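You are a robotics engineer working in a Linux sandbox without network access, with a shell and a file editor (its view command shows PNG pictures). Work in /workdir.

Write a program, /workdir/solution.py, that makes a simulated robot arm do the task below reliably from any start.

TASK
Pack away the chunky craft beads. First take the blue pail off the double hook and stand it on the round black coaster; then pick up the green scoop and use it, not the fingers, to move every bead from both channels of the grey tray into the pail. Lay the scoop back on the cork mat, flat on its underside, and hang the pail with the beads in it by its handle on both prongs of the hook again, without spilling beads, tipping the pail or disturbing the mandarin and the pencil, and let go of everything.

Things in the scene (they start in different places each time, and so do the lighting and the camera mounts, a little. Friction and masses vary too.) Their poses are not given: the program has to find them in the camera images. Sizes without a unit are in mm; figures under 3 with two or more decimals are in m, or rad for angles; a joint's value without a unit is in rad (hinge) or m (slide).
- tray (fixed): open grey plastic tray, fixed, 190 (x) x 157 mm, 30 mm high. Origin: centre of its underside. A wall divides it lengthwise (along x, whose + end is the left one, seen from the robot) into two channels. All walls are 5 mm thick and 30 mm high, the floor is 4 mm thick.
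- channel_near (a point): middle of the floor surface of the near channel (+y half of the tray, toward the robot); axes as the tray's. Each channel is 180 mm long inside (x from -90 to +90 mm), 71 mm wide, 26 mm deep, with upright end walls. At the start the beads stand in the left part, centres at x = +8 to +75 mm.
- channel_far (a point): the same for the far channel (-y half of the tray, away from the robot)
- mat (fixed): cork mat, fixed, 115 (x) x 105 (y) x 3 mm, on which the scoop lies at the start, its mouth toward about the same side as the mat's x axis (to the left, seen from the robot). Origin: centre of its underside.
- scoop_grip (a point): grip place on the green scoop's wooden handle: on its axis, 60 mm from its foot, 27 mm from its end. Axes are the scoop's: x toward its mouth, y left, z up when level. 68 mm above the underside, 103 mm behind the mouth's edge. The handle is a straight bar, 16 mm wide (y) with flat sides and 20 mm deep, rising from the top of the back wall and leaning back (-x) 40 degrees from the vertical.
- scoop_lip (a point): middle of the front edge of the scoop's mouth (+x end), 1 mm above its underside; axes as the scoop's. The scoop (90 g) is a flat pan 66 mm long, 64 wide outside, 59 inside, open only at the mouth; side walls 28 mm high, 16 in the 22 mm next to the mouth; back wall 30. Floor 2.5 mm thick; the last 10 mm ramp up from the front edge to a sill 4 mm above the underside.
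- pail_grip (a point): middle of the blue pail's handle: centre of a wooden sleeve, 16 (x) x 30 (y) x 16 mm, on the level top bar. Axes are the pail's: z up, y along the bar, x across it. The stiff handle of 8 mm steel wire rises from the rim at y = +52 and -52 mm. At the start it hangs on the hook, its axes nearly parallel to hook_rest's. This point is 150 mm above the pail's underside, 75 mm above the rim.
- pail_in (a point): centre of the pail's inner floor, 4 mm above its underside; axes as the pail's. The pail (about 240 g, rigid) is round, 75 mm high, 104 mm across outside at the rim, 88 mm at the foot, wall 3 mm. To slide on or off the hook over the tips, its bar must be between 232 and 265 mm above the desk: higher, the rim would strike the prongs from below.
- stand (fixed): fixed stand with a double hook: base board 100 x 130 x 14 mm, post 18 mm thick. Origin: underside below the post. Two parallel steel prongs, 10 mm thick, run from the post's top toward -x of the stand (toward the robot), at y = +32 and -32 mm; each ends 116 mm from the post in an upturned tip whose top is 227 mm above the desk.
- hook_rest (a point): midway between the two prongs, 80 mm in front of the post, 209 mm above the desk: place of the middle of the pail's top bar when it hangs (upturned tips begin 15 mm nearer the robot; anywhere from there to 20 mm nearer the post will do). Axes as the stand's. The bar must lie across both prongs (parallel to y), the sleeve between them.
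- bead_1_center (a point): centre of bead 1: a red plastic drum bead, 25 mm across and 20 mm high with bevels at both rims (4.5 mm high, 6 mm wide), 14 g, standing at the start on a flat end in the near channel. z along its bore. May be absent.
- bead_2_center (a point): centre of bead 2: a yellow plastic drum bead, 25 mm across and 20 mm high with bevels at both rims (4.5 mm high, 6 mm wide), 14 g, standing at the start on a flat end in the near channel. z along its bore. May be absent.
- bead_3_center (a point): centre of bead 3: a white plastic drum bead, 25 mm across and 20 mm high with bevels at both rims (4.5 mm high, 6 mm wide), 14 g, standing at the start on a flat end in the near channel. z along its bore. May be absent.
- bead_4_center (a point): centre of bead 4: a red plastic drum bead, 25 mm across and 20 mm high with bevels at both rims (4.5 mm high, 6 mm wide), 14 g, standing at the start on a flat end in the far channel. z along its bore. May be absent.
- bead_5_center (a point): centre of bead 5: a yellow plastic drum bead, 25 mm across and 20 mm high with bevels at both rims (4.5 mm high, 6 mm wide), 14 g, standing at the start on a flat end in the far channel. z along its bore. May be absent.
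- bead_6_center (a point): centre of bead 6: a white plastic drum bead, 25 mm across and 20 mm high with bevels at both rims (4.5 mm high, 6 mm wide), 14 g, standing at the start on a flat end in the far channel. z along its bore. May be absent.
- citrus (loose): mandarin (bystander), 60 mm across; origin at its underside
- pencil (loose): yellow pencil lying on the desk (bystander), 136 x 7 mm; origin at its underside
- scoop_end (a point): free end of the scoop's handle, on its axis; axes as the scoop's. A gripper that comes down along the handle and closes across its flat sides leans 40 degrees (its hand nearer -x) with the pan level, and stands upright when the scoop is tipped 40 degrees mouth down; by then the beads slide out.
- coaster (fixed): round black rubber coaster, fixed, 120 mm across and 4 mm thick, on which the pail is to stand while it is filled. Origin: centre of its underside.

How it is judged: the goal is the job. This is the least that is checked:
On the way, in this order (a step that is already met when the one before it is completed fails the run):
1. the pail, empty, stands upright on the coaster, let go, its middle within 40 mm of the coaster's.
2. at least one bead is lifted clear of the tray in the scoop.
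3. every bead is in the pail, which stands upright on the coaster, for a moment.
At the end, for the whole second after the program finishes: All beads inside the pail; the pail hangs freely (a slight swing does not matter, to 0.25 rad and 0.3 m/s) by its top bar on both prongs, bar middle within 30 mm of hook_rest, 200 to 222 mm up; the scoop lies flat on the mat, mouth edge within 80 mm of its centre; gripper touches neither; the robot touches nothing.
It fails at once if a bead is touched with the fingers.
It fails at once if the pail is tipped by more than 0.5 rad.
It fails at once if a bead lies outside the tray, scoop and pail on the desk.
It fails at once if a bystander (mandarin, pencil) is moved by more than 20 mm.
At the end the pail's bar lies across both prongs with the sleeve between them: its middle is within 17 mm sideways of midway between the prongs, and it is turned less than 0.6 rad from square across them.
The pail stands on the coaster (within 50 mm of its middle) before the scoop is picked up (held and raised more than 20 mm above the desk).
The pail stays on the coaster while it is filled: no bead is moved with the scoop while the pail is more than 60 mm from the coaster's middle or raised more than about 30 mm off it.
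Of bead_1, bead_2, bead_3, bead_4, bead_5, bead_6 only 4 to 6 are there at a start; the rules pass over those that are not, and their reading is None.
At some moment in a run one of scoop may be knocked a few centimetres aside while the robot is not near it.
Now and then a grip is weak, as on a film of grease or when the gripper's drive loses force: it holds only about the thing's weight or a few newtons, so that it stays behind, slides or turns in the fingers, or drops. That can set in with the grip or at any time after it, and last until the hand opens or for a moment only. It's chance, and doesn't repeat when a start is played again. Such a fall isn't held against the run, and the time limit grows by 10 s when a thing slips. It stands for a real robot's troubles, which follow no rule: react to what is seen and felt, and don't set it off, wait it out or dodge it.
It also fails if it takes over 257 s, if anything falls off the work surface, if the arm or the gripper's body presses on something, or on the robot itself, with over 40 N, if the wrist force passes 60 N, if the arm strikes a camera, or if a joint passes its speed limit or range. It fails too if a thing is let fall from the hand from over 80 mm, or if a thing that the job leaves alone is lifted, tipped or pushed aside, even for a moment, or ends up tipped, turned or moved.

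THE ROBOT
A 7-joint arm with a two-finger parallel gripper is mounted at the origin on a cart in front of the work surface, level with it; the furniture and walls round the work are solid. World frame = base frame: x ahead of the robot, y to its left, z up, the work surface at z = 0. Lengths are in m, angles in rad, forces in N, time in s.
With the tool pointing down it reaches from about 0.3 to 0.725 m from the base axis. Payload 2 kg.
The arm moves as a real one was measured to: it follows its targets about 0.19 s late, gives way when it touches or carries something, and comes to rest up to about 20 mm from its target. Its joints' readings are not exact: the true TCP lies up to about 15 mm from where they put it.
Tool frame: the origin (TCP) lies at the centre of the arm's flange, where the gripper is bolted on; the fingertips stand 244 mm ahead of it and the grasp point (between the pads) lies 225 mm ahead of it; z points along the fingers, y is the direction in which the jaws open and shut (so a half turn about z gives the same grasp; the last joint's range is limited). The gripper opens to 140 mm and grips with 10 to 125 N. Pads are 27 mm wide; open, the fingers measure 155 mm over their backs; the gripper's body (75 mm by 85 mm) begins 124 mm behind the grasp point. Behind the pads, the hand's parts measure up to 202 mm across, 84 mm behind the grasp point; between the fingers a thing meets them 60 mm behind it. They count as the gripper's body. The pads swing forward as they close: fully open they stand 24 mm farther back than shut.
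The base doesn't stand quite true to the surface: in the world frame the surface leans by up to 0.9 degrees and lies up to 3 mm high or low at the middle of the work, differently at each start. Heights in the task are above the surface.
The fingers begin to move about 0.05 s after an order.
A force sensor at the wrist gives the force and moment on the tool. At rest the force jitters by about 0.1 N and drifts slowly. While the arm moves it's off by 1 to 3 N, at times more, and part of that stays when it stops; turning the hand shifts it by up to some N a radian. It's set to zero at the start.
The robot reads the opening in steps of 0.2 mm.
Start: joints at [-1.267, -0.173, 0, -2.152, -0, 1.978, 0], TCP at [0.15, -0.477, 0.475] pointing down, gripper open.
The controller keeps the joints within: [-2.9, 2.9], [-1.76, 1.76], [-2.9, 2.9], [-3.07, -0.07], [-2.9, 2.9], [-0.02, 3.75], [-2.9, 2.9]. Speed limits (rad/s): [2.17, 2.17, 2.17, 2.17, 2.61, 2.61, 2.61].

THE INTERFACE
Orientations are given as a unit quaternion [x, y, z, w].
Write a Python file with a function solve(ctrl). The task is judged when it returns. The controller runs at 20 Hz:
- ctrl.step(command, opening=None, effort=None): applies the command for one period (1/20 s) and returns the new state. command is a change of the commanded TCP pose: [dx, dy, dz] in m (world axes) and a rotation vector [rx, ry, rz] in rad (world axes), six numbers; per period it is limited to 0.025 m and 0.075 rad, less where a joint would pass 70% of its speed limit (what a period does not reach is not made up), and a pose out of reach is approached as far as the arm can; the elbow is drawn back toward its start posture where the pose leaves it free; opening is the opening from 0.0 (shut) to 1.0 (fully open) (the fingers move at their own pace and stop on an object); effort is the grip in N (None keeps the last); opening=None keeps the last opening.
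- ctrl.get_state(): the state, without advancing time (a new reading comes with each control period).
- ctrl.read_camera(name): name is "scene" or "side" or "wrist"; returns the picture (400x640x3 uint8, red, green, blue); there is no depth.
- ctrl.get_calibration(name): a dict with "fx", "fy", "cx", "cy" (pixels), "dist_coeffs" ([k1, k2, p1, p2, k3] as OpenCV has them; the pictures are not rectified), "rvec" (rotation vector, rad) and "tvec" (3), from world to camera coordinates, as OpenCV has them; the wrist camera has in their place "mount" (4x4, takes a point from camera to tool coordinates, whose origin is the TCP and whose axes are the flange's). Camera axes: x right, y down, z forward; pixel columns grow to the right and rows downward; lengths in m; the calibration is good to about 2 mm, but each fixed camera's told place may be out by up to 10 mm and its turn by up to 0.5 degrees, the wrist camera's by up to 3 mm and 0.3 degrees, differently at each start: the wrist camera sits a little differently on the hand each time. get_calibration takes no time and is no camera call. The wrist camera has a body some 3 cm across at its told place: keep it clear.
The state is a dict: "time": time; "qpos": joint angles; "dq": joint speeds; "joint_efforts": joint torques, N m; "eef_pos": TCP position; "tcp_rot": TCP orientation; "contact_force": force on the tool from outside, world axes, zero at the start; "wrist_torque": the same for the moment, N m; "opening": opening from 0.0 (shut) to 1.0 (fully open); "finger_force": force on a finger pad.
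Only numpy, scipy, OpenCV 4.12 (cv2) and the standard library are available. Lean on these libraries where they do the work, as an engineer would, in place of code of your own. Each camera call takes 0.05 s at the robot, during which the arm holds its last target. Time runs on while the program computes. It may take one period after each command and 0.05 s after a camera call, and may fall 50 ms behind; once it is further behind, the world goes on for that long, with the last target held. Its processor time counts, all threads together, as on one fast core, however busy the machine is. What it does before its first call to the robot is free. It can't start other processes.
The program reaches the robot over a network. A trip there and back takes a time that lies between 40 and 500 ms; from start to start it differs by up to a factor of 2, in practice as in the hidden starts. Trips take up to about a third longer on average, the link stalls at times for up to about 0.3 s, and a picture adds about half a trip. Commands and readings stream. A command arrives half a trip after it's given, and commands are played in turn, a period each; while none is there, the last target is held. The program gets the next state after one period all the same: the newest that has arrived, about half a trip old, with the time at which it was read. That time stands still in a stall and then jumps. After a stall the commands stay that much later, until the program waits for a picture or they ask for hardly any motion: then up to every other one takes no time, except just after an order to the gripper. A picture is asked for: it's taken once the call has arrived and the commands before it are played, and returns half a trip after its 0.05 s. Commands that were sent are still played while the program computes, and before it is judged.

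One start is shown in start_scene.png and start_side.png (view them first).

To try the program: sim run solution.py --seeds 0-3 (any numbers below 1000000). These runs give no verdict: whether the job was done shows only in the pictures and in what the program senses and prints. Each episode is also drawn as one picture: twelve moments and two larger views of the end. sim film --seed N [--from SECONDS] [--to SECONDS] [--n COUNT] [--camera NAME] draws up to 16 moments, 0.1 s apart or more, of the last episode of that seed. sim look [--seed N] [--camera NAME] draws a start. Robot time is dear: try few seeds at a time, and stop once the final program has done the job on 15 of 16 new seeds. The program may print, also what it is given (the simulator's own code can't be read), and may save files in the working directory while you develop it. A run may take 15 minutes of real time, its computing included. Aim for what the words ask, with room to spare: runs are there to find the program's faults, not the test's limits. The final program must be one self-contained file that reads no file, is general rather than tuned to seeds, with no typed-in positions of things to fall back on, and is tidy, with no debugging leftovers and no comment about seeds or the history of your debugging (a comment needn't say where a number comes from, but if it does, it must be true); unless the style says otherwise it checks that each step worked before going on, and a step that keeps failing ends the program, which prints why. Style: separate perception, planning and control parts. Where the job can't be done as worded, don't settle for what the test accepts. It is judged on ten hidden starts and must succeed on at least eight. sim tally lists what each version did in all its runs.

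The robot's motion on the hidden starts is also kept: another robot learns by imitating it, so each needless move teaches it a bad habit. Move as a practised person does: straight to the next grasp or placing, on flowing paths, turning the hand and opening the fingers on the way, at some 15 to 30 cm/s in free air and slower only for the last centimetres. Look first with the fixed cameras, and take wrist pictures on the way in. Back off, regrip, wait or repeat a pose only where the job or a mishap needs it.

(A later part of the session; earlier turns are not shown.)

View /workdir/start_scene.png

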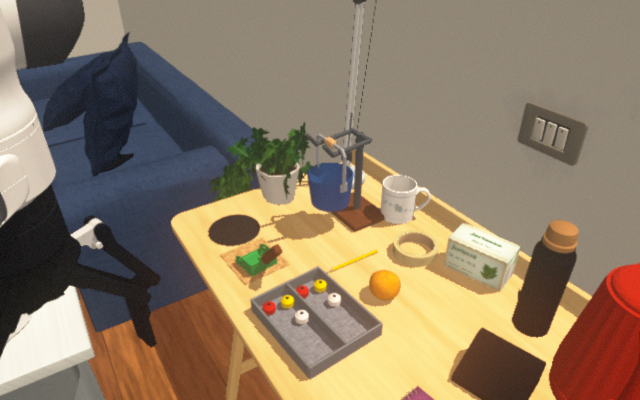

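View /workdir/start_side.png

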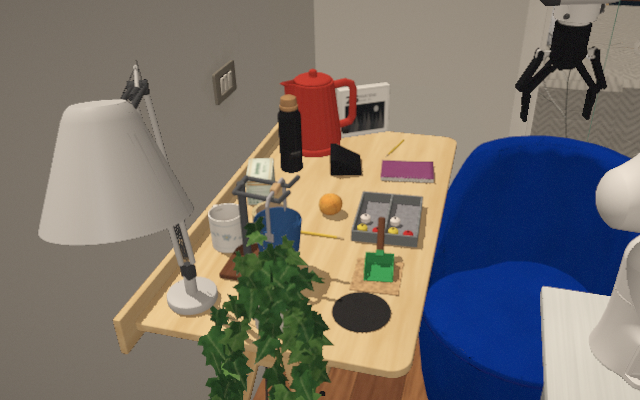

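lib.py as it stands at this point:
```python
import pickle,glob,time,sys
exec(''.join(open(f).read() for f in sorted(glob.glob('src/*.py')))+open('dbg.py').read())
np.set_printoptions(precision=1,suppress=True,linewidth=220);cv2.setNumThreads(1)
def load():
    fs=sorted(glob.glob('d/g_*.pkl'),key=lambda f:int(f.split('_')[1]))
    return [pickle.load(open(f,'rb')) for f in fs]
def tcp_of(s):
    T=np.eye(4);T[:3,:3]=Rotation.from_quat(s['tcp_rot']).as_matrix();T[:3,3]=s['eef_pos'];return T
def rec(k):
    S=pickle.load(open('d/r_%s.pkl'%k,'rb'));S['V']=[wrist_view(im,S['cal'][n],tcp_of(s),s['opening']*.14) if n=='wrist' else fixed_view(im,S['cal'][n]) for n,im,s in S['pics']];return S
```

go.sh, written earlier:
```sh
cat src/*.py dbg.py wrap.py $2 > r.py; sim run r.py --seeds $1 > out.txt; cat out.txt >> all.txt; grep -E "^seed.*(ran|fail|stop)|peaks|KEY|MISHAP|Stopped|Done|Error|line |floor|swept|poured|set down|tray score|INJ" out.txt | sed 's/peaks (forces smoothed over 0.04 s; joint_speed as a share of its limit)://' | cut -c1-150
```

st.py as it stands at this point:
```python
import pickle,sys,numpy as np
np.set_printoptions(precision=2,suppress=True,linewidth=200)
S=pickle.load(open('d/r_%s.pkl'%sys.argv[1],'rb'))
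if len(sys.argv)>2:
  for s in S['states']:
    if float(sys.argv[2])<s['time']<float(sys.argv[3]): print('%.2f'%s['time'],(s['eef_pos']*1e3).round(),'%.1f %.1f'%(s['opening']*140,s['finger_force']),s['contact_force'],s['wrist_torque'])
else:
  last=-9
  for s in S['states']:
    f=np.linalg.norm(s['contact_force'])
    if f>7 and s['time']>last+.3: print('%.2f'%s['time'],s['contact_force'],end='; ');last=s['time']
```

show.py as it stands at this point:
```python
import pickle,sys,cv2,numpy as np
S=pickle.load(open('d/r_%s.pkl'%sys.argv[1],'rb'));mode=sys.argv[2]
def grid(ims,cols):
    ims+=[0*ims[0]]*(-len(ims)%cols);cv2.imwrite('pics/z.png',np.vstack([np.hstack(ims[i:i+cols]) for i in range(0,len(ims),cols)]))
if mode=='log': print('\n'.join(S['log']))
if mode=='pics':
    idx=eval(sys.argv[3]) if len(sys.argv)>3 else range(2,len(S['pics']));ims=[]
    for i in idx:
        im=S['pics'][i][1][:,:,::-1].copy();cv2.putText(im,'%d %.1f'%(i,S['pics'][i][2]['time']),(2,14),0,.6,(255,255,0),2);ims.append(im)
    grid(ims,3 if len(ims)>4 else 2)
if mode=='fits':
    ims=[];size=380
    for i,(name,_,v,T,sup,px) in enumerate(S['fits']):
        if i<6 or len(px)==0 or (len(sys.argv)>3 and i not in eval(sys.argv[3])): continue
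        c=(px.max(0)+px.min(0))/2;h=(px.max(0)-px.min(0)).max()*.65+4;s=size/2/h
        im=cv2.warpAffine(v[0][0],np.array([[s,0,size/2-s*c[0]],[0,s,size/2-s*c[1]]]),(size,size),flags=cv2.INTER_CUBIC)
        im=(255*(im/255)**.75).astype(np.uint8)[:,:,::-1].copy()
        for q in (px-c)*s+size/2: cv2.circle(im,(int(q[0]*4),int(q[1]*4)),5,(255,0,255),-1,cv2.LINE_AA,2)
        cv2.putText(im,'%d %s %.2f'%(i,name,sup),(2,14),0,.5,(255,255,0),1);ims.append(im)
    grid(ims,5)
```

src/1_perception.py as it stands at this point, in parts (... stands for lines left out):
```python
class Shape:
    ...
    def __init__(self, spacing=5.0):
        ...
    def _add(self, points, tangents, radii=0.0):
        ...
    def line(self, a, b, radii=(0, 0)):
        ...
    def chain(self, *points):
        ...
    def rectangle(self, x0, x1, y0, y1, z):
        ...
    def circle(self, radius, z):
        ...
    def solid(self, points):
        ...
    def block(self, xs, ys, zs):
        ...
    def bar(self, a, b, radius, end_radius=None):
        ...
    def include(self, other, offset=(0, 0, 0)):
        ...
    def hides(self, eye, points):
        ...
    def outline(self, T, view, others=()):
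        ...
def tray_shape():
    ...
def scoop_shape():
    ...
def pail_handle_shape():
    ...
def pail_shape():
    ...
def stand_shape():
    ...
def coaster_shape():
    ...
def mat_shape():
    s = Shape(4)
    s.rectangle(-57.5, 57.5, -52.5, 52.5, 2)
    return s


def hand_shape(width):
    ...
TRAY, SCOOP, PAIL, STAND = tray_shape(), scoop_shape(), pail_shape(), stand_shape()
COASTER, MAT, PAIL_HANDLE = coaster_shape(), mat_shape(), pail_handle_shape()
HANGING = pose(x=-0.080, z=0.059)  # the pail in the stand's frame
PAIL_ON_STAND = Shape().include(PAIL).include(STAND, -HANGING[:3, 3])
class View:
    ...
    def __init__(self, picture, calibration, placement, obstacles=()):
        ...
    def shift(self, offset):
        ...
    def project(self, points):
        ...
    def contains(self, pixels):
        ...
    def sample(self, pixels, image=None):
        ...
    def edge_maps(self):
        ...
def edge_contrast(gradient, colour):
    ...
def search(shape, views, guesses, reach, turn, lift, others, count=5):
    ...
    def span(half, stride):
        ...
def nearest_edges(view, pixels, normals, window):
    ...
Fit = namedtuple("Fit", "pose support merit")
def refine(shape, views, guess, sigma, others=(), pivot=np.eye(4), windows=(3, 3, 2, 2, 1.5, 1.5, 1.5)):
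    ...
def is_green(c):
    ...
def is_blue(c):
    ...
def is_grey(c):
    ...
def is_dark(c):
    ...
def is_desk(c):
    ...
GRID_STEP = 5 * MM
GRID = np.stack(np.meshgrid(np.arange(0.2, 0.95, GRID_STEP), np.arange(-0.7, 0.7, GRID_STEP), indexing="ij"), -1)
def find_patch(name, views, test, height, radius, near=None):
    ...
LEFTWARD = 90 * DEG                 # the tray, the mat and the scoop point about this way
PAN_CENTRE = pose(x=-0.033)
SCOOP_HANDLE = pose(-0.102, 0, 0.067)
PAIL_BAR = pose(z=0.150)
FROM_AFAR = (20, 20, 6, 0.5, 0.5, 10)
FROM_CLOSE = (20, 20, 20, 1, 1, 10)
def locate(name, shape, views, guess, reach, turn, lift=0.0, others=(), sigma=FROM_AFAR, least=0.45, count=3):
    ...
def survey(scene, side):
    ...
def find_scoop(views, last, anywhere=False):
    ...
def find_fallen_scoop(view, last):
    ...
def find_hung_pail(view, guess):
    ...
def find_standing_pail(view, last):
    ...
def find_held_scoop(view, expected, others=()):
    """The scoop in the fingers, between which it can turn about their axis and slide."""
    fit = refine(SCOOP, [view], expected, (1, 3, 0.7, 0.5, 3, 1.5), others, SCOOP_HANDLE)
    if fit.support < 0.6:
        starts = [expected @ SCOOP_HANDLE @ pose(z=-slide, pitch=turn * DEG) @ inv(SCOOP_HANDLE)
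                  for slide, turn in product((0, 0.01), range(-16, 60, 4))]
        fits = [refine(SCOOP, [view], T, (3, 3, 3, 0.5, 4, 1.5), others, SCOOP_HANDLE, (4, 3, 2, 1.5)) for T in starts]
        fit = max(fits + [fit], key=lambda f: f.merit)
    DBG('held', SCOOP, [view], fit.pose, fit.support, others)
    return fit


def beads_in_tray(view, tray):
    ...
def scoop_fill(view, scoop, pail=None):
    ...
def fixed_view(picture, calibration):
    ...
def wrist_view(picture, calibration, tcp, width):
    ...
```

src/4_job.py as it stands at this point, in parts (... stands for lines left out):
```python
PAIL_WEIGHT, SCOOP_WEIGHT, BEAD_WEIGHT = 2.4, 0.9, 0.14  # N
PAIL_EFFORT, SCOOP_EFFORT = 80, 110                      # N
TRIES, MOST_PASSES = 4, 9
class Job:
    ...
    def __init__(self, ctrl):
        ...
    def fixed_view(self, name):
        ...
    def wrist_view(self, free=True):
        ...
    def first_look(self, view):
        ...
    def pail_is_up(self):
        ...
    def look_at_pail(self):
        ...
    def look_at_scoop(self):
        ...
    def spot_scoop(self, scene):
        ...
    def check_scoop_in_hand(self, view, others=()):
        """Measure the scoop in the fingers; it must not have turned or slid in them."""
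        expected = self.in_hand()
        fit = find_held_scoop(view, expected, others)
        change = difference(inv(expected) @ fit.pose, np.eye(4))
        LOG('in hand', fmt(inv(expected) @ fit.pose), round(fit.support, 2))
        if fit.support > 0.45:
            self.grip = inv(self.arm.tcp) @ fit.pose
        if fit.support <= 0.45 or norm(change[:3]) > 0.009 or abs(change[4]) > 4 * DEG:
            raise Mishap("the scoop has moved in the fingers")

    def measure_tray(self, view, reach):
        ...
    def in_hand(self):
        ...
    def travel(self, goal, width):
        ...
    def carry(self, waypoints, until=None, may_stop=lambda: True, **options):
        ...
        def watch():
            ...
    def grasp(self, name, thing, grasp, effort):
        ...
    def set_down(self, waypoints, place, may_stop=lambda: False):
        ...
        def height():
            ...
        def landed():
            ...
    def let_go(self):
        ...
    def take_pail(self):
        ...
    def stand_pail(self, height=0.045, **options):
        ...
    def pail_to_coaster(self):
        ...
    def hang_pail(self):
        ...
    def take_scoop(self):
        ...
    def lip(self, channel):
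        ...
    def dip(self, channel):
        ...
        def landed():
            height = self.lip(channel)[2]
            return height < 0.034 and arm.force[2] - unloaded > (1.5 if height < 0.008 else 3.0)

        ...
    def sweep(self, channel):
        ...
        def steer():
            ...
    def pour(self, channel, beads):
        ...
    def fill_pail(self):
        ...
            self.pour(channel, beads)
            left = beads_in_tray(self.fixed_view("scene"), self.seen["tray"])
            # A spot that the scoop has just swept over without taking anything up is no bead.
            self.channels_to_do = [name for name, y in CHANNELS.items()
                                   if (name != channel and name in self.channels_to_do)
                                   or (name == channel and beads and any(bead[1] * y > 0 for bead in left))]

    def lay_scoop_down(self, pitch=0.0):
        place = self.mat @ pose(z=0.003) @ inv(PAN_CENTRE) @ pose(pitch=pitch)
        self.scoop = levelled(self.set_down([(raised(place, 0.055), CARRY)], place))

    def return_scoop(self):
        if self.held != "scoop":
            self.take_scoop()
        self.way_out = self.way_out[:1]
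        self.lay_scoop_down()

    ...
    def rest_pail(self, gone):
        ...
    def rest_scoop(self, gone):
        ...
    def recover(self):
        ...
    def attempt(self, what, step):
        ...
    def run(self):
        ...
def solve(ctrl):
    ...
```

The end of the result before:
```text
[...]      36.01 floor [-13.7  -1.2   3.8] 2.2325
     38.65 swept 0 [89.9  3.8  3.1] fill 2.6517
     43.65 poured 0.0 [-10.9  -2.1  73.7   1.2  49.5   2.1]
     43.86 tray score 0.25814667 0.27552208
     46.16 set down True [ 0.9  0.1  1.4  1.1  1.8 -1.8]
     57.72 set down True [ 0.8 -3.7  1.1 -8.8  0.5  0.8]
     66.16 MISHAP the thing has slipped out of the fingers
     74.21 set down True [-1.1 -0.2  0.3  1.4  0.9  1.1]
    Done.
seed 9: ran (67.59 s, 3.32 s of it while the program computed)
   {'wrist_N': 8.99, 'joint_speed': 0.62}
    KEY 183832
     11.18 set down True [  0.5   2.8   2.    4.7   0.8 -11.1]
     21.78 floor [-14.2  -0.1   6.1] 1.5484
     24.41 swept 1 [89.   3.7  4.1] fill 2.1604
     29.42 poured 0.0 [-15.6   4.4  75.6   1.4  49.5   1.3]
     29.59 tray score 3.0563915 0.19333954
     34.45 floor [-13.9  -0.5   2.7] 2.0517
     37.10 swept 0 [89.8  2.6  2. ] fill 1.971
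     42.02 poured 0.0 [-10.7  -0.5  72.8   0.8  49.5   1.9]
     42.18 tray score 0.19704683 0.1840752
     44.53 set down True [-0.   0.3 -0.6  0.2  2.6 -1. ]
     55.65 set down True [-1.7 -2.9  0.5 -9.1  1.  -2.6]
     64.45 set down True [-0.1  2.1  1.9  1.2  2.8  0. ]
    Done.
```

```bash
cd /workdir; cat > ends.py <<'E'
import pickle,re,cv2,numpy as np,sys
t=open('out.txt').read();ims=[]
for seed,key in re.findall(r'seed (\d+): .*?KEY (\d+)',t,re.S):
    S=pickle.load(open('d/r_%s.pkl'%key,'rb'));P=S['pics']
    w=[p for p in P if p[0]=='wrist' and p[2]['eef_pos'][0]>.65][-1][1];sc=[p for p in P if p[0]=='scene']
    a=cv2.resize(w[70:270,250:450],(300,300),interpolation=cv2.INTER_CUBIC);a=(255*(a/255)**.7).astype(np.uint8)
    b=cv2.resize(sc[-1][1][115:395,190:400],(225,300));c=cv2.resize(sc[0][1][255:395,230:390][:,:],(115,100));c=np.vstack([c,np.zeros((200,115,3),np.uint8)])
    im=np.hstack([c,a,b])[:,:,::-1].copy();cv2.putText(im,seed,(5,150),0,1,(255,255,0),2);ims.append(im)
ims+=[0*ims[0]]*(-len(ims)%3);cv2.imwrite('pics/z.png',np.vstack([np.hstack(ims[i:i+3]) for i in range(0,len(ims),3)]))
E
python3 ends.py; python3 show.py 203059 log | grep -v '^ *[0-9.]*   \[' | head -22; python3 st.py 203059 23.5 26.3 | awk 'NR%3==0'
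```

View /workdir/pics/z.png

```text
  5.51 hook [715.1 -92.4  67.4  -6.7   0.4  -0.5] coaster [557.9  18.    8.4  90.    0.    0. ]
  5.51 pail [715.4 -89.6  67.4  -5.8  -0.8  -0.3]
  7.66 closed 0.0132 79.3171
  7.96 MISHAP the grip on the pail has gone weak
 10.21 pail [718.2 -89.7  66.9  -6.3  -1.6  -0.8]
 12.85 closed 0.0132 79.0386
 17.15 set down True [ -0.5   2.2  -0.1   7.2  -1.1 -11. ]
 18.18 on coaster [3.7 1.1 0.1 0.4 0.1 0.3]
 18.25 spotted [49.3  6.9  3.  -3.3 -0.4  0. ]
 21.48 scoop [564.1 -84.4   9.7  94.4   0.1   1.1] mat [ 509.3 -111.6    6.8   77.6    0.1   -0.1]
 23.82 closed 0.0132 107.03
 26.29 in hand [ 2.9 -1.2 -2.5 -0.6 -4.3  0.1] 0.91
 26.29 MISHAP the scoop has moved in the fingers
 28.79 set down True [-0.2  0.9 -3.2  4.5 -0.2 -0.7]
 31.41 scoop [516.9 -78.5   9.7  77.5   0.1  -0.6] mat [ 508.7 -112.     7.2   77.6    0.1   -0.1]
 33.26 closed 0.0135 107.0882
 35.88 in hand [ 2.3 -0.5 -3.2  0.2 -3.9  0.1] 0.91
 36.07 tray [ 511.3 -326.4    1.1   81.2   -0.2   -0.4]
 38.16 floor [-14.3  -0.7   0.6] 1.6534
 41.01 in hand [ 0.1  0.3  0.8  0.1 -0.4  0. ] 0.76
 41.15 tray [ 513.7 -324.9    2.8   81.3   -0.    -0.4]
 41.15 swept 4 [90.   3.7  0.5] fill 2.7997
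23.63 [ 581. -240.  293.] 27.6 0.0 [ 0.32 -0.77  0.35] [-0.53 -0.18 -0.04]
23.78 [ 581. -240.  294.] 13.2 107.0 [ 0.22 -1.13  2.34] [-0.34 -0.02 -0.02]
23.93 [ 581. -241.  294.] 13.2 107.0 [ 0.42 -1.13  1.88] [-0.41 -0.1  -0.04]
24.08 [ 581. -241.  294.] 13.2 107.0 [ 0.19 -1.29  0.62] [-0.52 -0.13 -0.04]
24.23 [ 581. -240.  296.] 13.2 107.0 [ 0.21 -0.86 -1.85] [-0.73 -0.21 -0.06]
24.38 [ 581. -240.  307.] 13.2 107.0 [ 0.47 -0.64 -2.24] [-0.67 -0.22 -0.04]
24.52 [ 580. -244.  328.] 13.2 107.0 [ 1.34  0.48 -1.75] [-0.52 -0.28 -0.07]
24.68 [ 570. -262.  350.] 13.2 107.0 [2.13 1.42 0.25] [-0.38 -0.32 -0.1 ]
24.83 [ 549. -300.  357.] 13.2 107.0 [ 1.31 -0.3  -0.2 ] [-0.57 -0.21 -0.08]
24.97 [ 526. -339.  353.] 13.2 107.0 [ 0.91 -0.86  0.26] [-0.7  -0.09 -0.06]
25.13 [ 499. -385.  349.] 13.2 107.1 [ 0.4  -1.75 -0.  ] [-0.73 -0.04 -0.05]
25.27 [ 478. -419.  347.] 13.2 107.1 [ 0.23 -1.92 -0.85] [-0.81  0.04 -0.05]
25.43 [ 462. -446.  346.] 13.2 107.1 [-0.03 -2.1  -0.58] [-0.88  0.11 -0.02]
25.58 [ 459. -454.  345.] 13.2 107.1 [-0.11 -1.39 -0.72] [-0.81  0.08 -0.03]
25.73 [ 462. -453.  345.] 13.2 107.1 [ 0.71 -0.69 -0.68] [-0.7  -0.   -0.04]
25.88 [ 464. -452.  345.] 13.2 107.1 [ 0.43 -0.79 -0.52] [-0.69  0.01 -0.04]
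```

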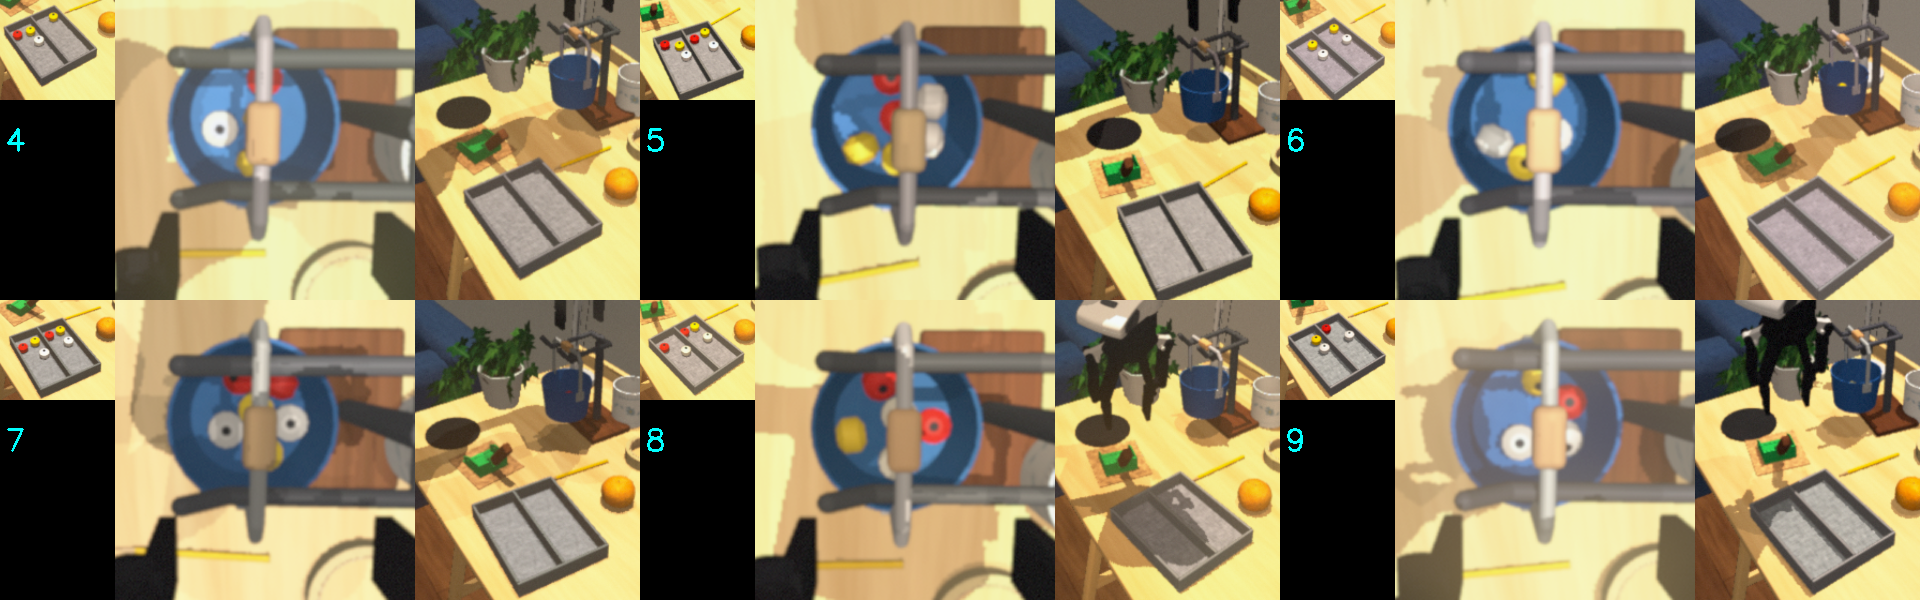

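```bash
cd /workdir; cat > p7.py <<'E'
from lib import *
import re
for k in (166576,203059,206646,195528,179901,183832,151310,179332):
    S=rec(k);F=S['fits'];o=[]
    for j,f in enumerate(F):
        if f[0]=='held' and F[j-1][0] in('scoop','fallen scoop'):
            i=[i for i,v in enumerate(S['V']) if np.allclose(v.from_world,f[2][0][3])][0];t=S['pics'][i][2]['time']
            l=[l for l in S['log'] if 'in hand' in l and float(l.split()[0])>=t-.01][0];d=np.array(re.search(r'\[(.*?)\]',l).group(1).split(),float)
            E=f[3]@inv(pose(*d[:3]/1e3,*d[3:]*DEG))
            o.append(d)
            for sg in((.3,3,.15,.3,3,1.5),(.6,3,.15,.3,1,1.5)):
                r=refine(SCOOP,[S['V'][i]],E,sg,(),SCOOP_HANDLE);o+=[fmt(inv(E)@r.pose),round(r.support,2)]
            break
    print(k,*o)
E
python3 p7.py
```

```text
166576 [ 1.7 -0.5  0.8 -0.3 -0.6  0.1] [ 1.3 -0.7  2.  -0.3 -1.1  0. ] 0.65 [ 1.4 -0.6  1.6 -0.3 -0.9  0. ] 0.71
203059 [ 2.9 -1.2 -2.5 -0.6 -4.3  0.1] [ 1.4 -1.6  2.3 -0.7 -1.3  0. ] 0.5 [ 1.5 -1.6  1.9 -0.8 -1.1  0. ] 0.49
206646 [ 1.7 -0.4  1.4  0.  -0.9  0.1] [ 1.5 -0.5  2.2  0.  -1.2  0. ] 0.66 [ 1.6 -0.5  1.8  0.  -1.   0. ] 0.67
195528 [ 2.1 -0.3  3.7 -0.4 -2.1 -0. ] [ 2.2 -0.3  3.5 -0.4 -1.9 -0. ] 0.62 [ 2.2 -0.3  3.  -0.5 -1.7  0. ] 0.57
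179901 [ 1.7 -0.4  2.7 -0.7 -1.6  0. ] [ 1.7 -0.4  2.7 -0.7 -1.5  0. ] 0.58 [ 1.8 -0.4  2.3 -0.7 -1.3  0. ] 0.56
183832 [ 1.7 -1.2  1.7 -0.1 -1.  -0. ] [ 1.5 -1.2  2.3 -0.1 -1.3 -0. ] 0.61 [ 1.5 -1.2  1.9 -0.1 -1.  -0. ] 0.6
151310 [ 1.7 -1.3  1.3 -0.4 -0.8  0.1] [ 1.4 -0.5  2.1 -0.4 -1.2  0. ] 0.64 [ 1.6 -0.8  1.6 -0.3 -0.9  0. ] 0.73
179332 [ 1.5 -1.2  0.7 -0.3 -0.5  0.1] [ 1.3 -1.4  1.8 -0.4 -1.   0. ] 0.65 [ 1.3 -1.3  1.3 -0.3 -0.7  0. ] 0.78
```

```bash
cd /workdir; sed -i 's/((.3,3,.15,.3,3,1.5),(.6,3,.15,.3,1,1.5))/((2,3,.7,.5,.3,1.5),(2,3,2,.5,.2,1.5))/' p7.py; python3 p7.py
```

```text
166576 [ 1.7 -0.5  0.8 -0.3 -0.6  0.1] [ 2.  -0.4 -0.4 -0.3  0.1  0. ] 0.91 [ 2.3 -0.5 -1.3 -0.3  0.   0. ] 0.91
203059 [ 2.9 -1.2 -2.5 -0.6 -4.3  0.1] [ 2.2 -1.6 -0.1 -0.9 -0.1  0. ] 0.7 [ 2.4 -1.2 -1.2 -1.  -0.   0. ] 0.85
206646 [ 1.7 -0.4  1.4  0.  -0.9  0.1] [ 2.1 -0.3 -0.3  0.1  0.   0.1] 0.94 [ 2.3 -0.2 -1.1  0.1 -0.   0.1] 0.94
195528 [ 2.1 -0.3  3.7 -0.4 -2.1 -0. ] [ 0.7  0.2 -0.4 -0.3  0.   0. ] 0.59 [ 0.9  0.2 -1.8 -0.2  0.   0. ] 0.59
179901 [ 1.7 -0.4  2.7 -0.7 -1.6  0. ] [ 2.7  0.3 -0.3 -0.6  0.   0.1] 0.9 [ 0.4  0.1 -1.8 -0.4  0.   0.1] 0.59
183832 [ 1.7 -1.2  1.7 -0.1 -1.  -0. ] [ 2.3 -1.1 -0.3 -0.   0.  -0. ] 0.79 [ 2.5 -0.9 -1.6  0.1 -0.  -0. ] 0.91
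151310 [ 1.7 -1.3  1.3 -0.4 -0.8  0.1] [ 2.1 -1.  -0.3 -0.4  0.   0. ] 0.9 [ 2.3 -1.2 -1.2 -0.3 -0.   0.1] 0.94
179332 [ 1.5 -1.2  0.7 -0.3 -0.5  0.1] [ 1.8 -1.2 -0.3 -0.3  0.   0.1] 0.94 [ 1.9 -1.1 -0.8 -0.3 -0.   0.1] 0.94
```

```bash
cd /workdir; python3 - <<'E'
def rep(a,b):
    global s
    assert s.count(a)==1,(s.count(a),a)
    s=s.replace(a,b)
s=open('src/1_perception.py').read()
rep('''    fit = refine(SCOOP, [view], expected, (1, 3, 0.7, 0.5, 3, 1.5), others, SCOOP_HANDLE)
    if fit.support < 0.6:''','''    fit = max((refine(SCOOP, [view], expected @ pose(x=x * MM), (2, 3, 1, 0.5, 0.25, 1.5), others, SCOOP_HANDLE)
               for x in (-2.5, 0, 2.5)), key=lambda f: f.merit)
    if fit.support < 0.55:''')
rep("s.rectangle(-57.5, 57.5, -52.5, 52.5, 2)","s.rectangle(-57.5, 57.5, -52.5, 52.5, 3)")
open('src/1_perception.py','w').write(s)
s=open('src/4_job.py').read()
rep("norm(change[:3]) > 0.009 or abs(change[4]) > 4 * DEG","norm(change[:3]) > 0.007 or abs(change[4]) > 5 * DEG")
rep("(1.5 if height < 0.008 else 3.0)","(1.5 if height < 0.010 else 3.0)")
rep('''    def lay_scoop_down(self, pitch=0.0):''','''    def lay_scoop_down(self, pitch=0.0, **options):''')
rep("self.set_down([(raised(place, 0.055), CARRY)], place))","self.set_down([(raised(place, 0.055), CARRY)], place, **options))")
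rep('''        self.way_out = self.way_out[:1]
        self.lay_scoop_down()''','''        self.way_out = self.way_out[:1]
        self.lay_scoop_down(may_stop=lambda: self.in_hand()[2, 3] < self.mat[2, 3] + 0.006)''')
open('src/4_job.py','w').write(s)
E
cat > inj.py <<'E'

# test-only fault injection: key -> (log word, occurrence, delay, kind)
import json
PLAN=json.load(open('plan.json'))
_step=Rec.step
_I={'n':0,'t':None,'on':None}
def step(s,cmd,opening=None,effort=None):
    key='%d'%abs(s.c.get_calibration('scene')['tvec']@[1e5,1e6,1e4]);word,occ,delay,kind=PLAN[key];now=s.c.get_state()['time']
    if _I['t'] is None and sum(word in l for l in _S['log'] if not l[7:].startswith(' '))>=occ: _I['t']=now+delay
    if _I['t'] and _I['on'] is None and now>_I['t']:
        _I['on']=now;LOG('INJ',kind)
        if kind=='drop': opening=.15
        else: effort=10
    elif _I['on'] and _I['on']>0:
        if opening is not None: _I['on']=-1
        elif kind=='drop' and now>_I['on']+.3: opening=0.;_I['on']=-1
    return _step(s,cmd,opening=opening,effort=effort)
Rec.step=step
E
cat > plan.json <<'E'
{"166576":["closed",1,2.1,"drop"],"206646":["closed",2,1.3,"drop"],"195528":["swept",1,0.6,"weak"],"179901":["closed",3,1.4,"drop"],"183832":["poured",1,0.6,"drop"],"203059":["floor",1,1.0,"drop"]}
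E
sed -i 's/floor|swept|poured|set down|tray score|INJ/INJ'"'"'$3'"'"'/; s/INJ'"'"'$3'"'"'/INJ$3/' go.sh; sh go.sh 4-9 inj.py; python3 ends.py
```

View /workdir/pics/z.png

```text
seed 4: ran (69.28 s, 3.99 s of it while the program computed)
   {'wrist_N': 9.56, 'joint_speed': 0.54}
    KEY 166576
      9.62 INJ drop
     10.22 MISHAP the thing has slipped out of the fingers
    Done.
seed 5: ran (66.59 s, 4.62 s of it while the program computed)
   {'wrist_N': 7.85, 'joint_speed': 0.52}
    KEY 203059
     23.40 INJ drop
     23.60 MISHAP the grip on the scoop has gone weak
    Done.
seed 6: ran (73.24 s, 4.81 s of it while the program computed)
   {'wrist_N': 11.44, 'joint_speed': 0.62}
    KEY 206646
     20.14 INJ drop
     20.49 MISHAP the grip on the scoop has gone weak
    Done.
seed 7: ran (60.3 s, 3.51 s of it while the program computed)
   {'wrist_N': 10.12, 'joint_speed': 0.53}
    KEY 195528
     25.44 INJ weak
    Done.
seed 8: ran (63.34 s, 2.98 s of it while the program computed)
   {'wrist_N': 11.37, 'joint_speed': 0.6}
    KEY 179901
     53.98 INJ drop
     54.28 MISHAP the grip on the pail has gone weak
     57.96 MISHAP cannot make out the pail
     59.74 MISHAP cannot make out the pail
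     61.80 MISHAP cannot make out the pail
    Stopped: could not hang the pail on the hook: cannot make out the pail.
seed 9: ran (50.1 s, 3.23 s of it while the program computed)
   {'wrist_N': 8.98, 'joint_speed': 0.54}
    KEY 183832
     30.22 INJ drop
     30.42 MISHAP the grip on the scoop has gone weak
     37.07 MISHAP the fingers did not shut on the scoop's handle
     43.00 MISHAP the fingers did not shut on the scoop's handle
     48.38 MISHAP the fingers did not shut on the scoop's handle
    Stopped: could not move the beads into the pail: the fingers did not shut on the scoop's handle.
```

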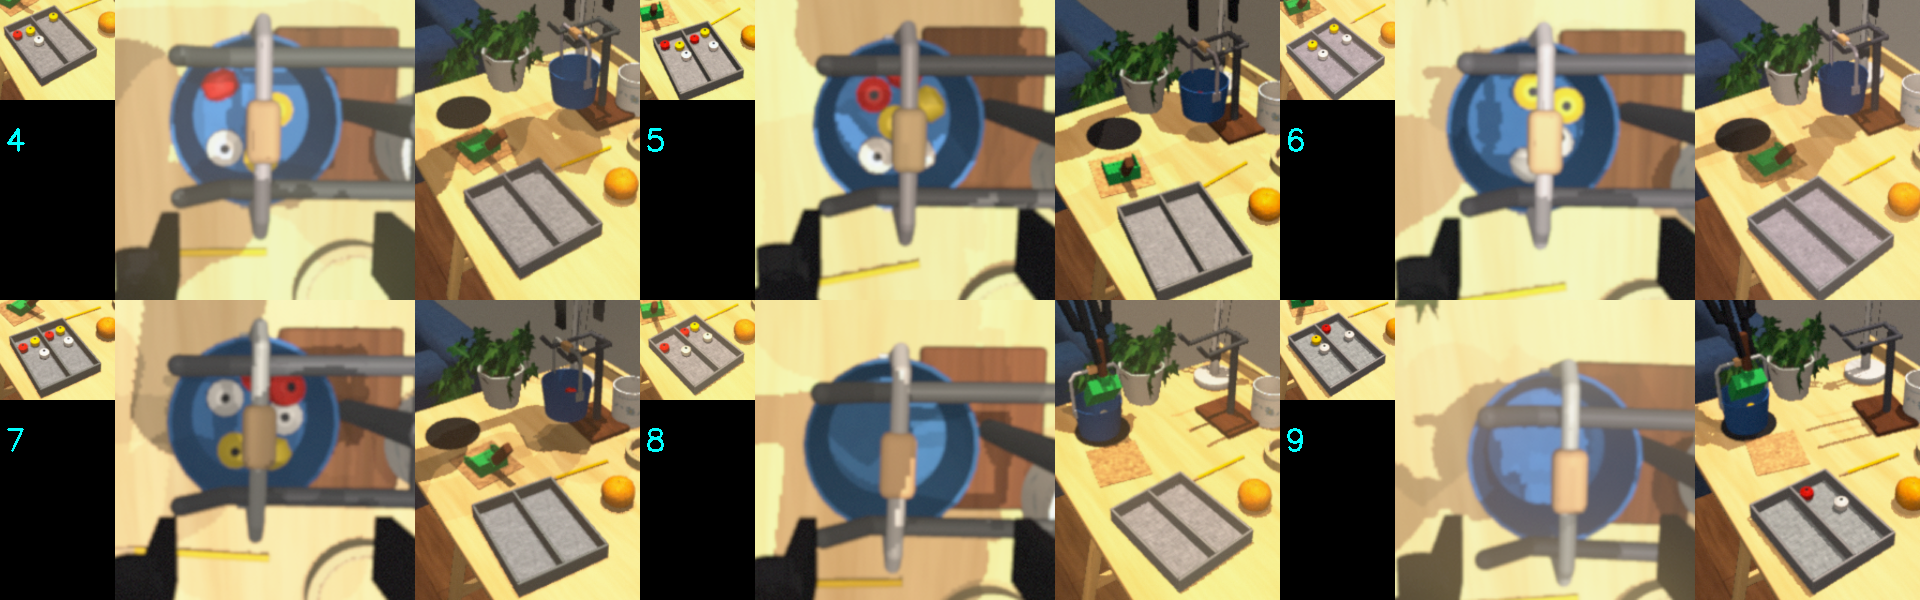

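```bash
cd /workdir; python3 show.py 179901 log | tail -9|cut -c1-150;python3 show.py 183832 log | tail -16|cut -c1-150; python3 st.py 195528 25.3 26.3 | awk 'NR%3==0'; python3 show.py 179901 pics "[-3,-1]"; cp pics/z.png pics/y.png;  python3 show.py 183832 pics "[-3,-1]"; python3 -c "
import cv2,numpy as np;cv2.imwrite('pics/z.png',np.vstack([cv2.imread('pics/y.png'),cv2.imread('pics/z.png')]))"; sim film --seed 9 --from 30 --to 38 --n 8 --camera scene
```

View /workdir/pics/z.png

```text
 46.58 set down True [ 0.5  0.  -0.2  2.1  0.9 -1.9]
 50.58 pail [528.4   4.8  12.8  89.6   1.1  -0.1]
 52.58 closed 0.0132 78.3807
 53.98 INJ drop
 54.28 MISHAP the grip on the pail has gone weak
 57.96 MISHAP cannot make out the pail
 59.74 MISHAP cannot make out the pail
 61.80 MISHAP cannot make out the pail
 61.85 supports coast:0.96 coast:0.96 tray:0.69 scoop:0.94 mat:0.91 pail :0.65 pail :0.64 hook:0.85 pail:0.89 coast:0.96 pail :0.77 scoop:0.94 mat:0.8
 24.46 tray [ 503.2 -324.5    6.2   93.3    0.4    0.9]
 24.46 swept 1 [89.2  3.   1.6] fill 2.4505
 29.41 poured 0.0 [-16.6   4.1  75.    1.4  49.4   1.2]
 29.57 tray score 3.1015172 0.18122485
 30.22 INJ drop
 30.42 MISHAP the grip on the scoop has gone weak
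 34.37 scoop [545.7 -67.9  43.9  95.1 -23.9  -6.4] mat [ 536.1 -105.     7.    77.    -0.2    0.1]
 37.07 closed 0.0 0.0
 37.07 MISHAP the fingers did not shut on the scoop's handle
 40.30 scoop [545.7 -67.9  43.9  95.1 -23.9  -6.4] mat [ 536.1 -105.     7.    77.    -0.2    0.1]
 43.00 closed 0.0 0.0
 43.00 MISHAP the fingers did not shut on the scoop's handle
 45.47 scoop [545.7 -67.9  43.9  95.1 -23.9  -6.4] mat [ 536.1 -105.     7.    77.    -0.2    0.1]
 48.38 closed 0.0 0.0
 48.38 MISHAP the fingers did not shut on the scoop's handle
 48.67 supports coast:0.96 coast:0.96 tray:0.63 scoop:0.89 mat:0.81 pail :0.72 pail :0.72 hook:0.81 pail:0.83 coast:0.96 pail :0.78 scoop:0.90 mat:0.7
25.44 [ 454. -399.  299.] 13.5 107.0 [ 0.26 -1.3  -1.1 ] [-1.08  0.04  0.  ]
25.58 [ 452. -410.  296.] 14.4 68.5 [ 0.21 -1.22 -0.53] [-1.02 -0.02 -0.03]
25.73 [ 450. -422.  292.] 14.4 68.5 [ 0.32 -1.41 -1.08] [-1.06  0.   -0.03]
25.88 [ 450. -434.  288.] 14.4 68.5 [ 0.13 -0.93 -1.87] [-1.23  0.08  0.  ]
26.04 [ 449. -446.  286.] 14.4 68.5 [-0.02 -1.56 -2.02] [-1.36  0.08 -0.01]
26.18 [ 448. -454.  291.] 14.4 68.5 [-0.03 -1.58 -3.27] [-1.38  0.1  -0.02]
picture: /workdir/pics/part_1_9.png
```

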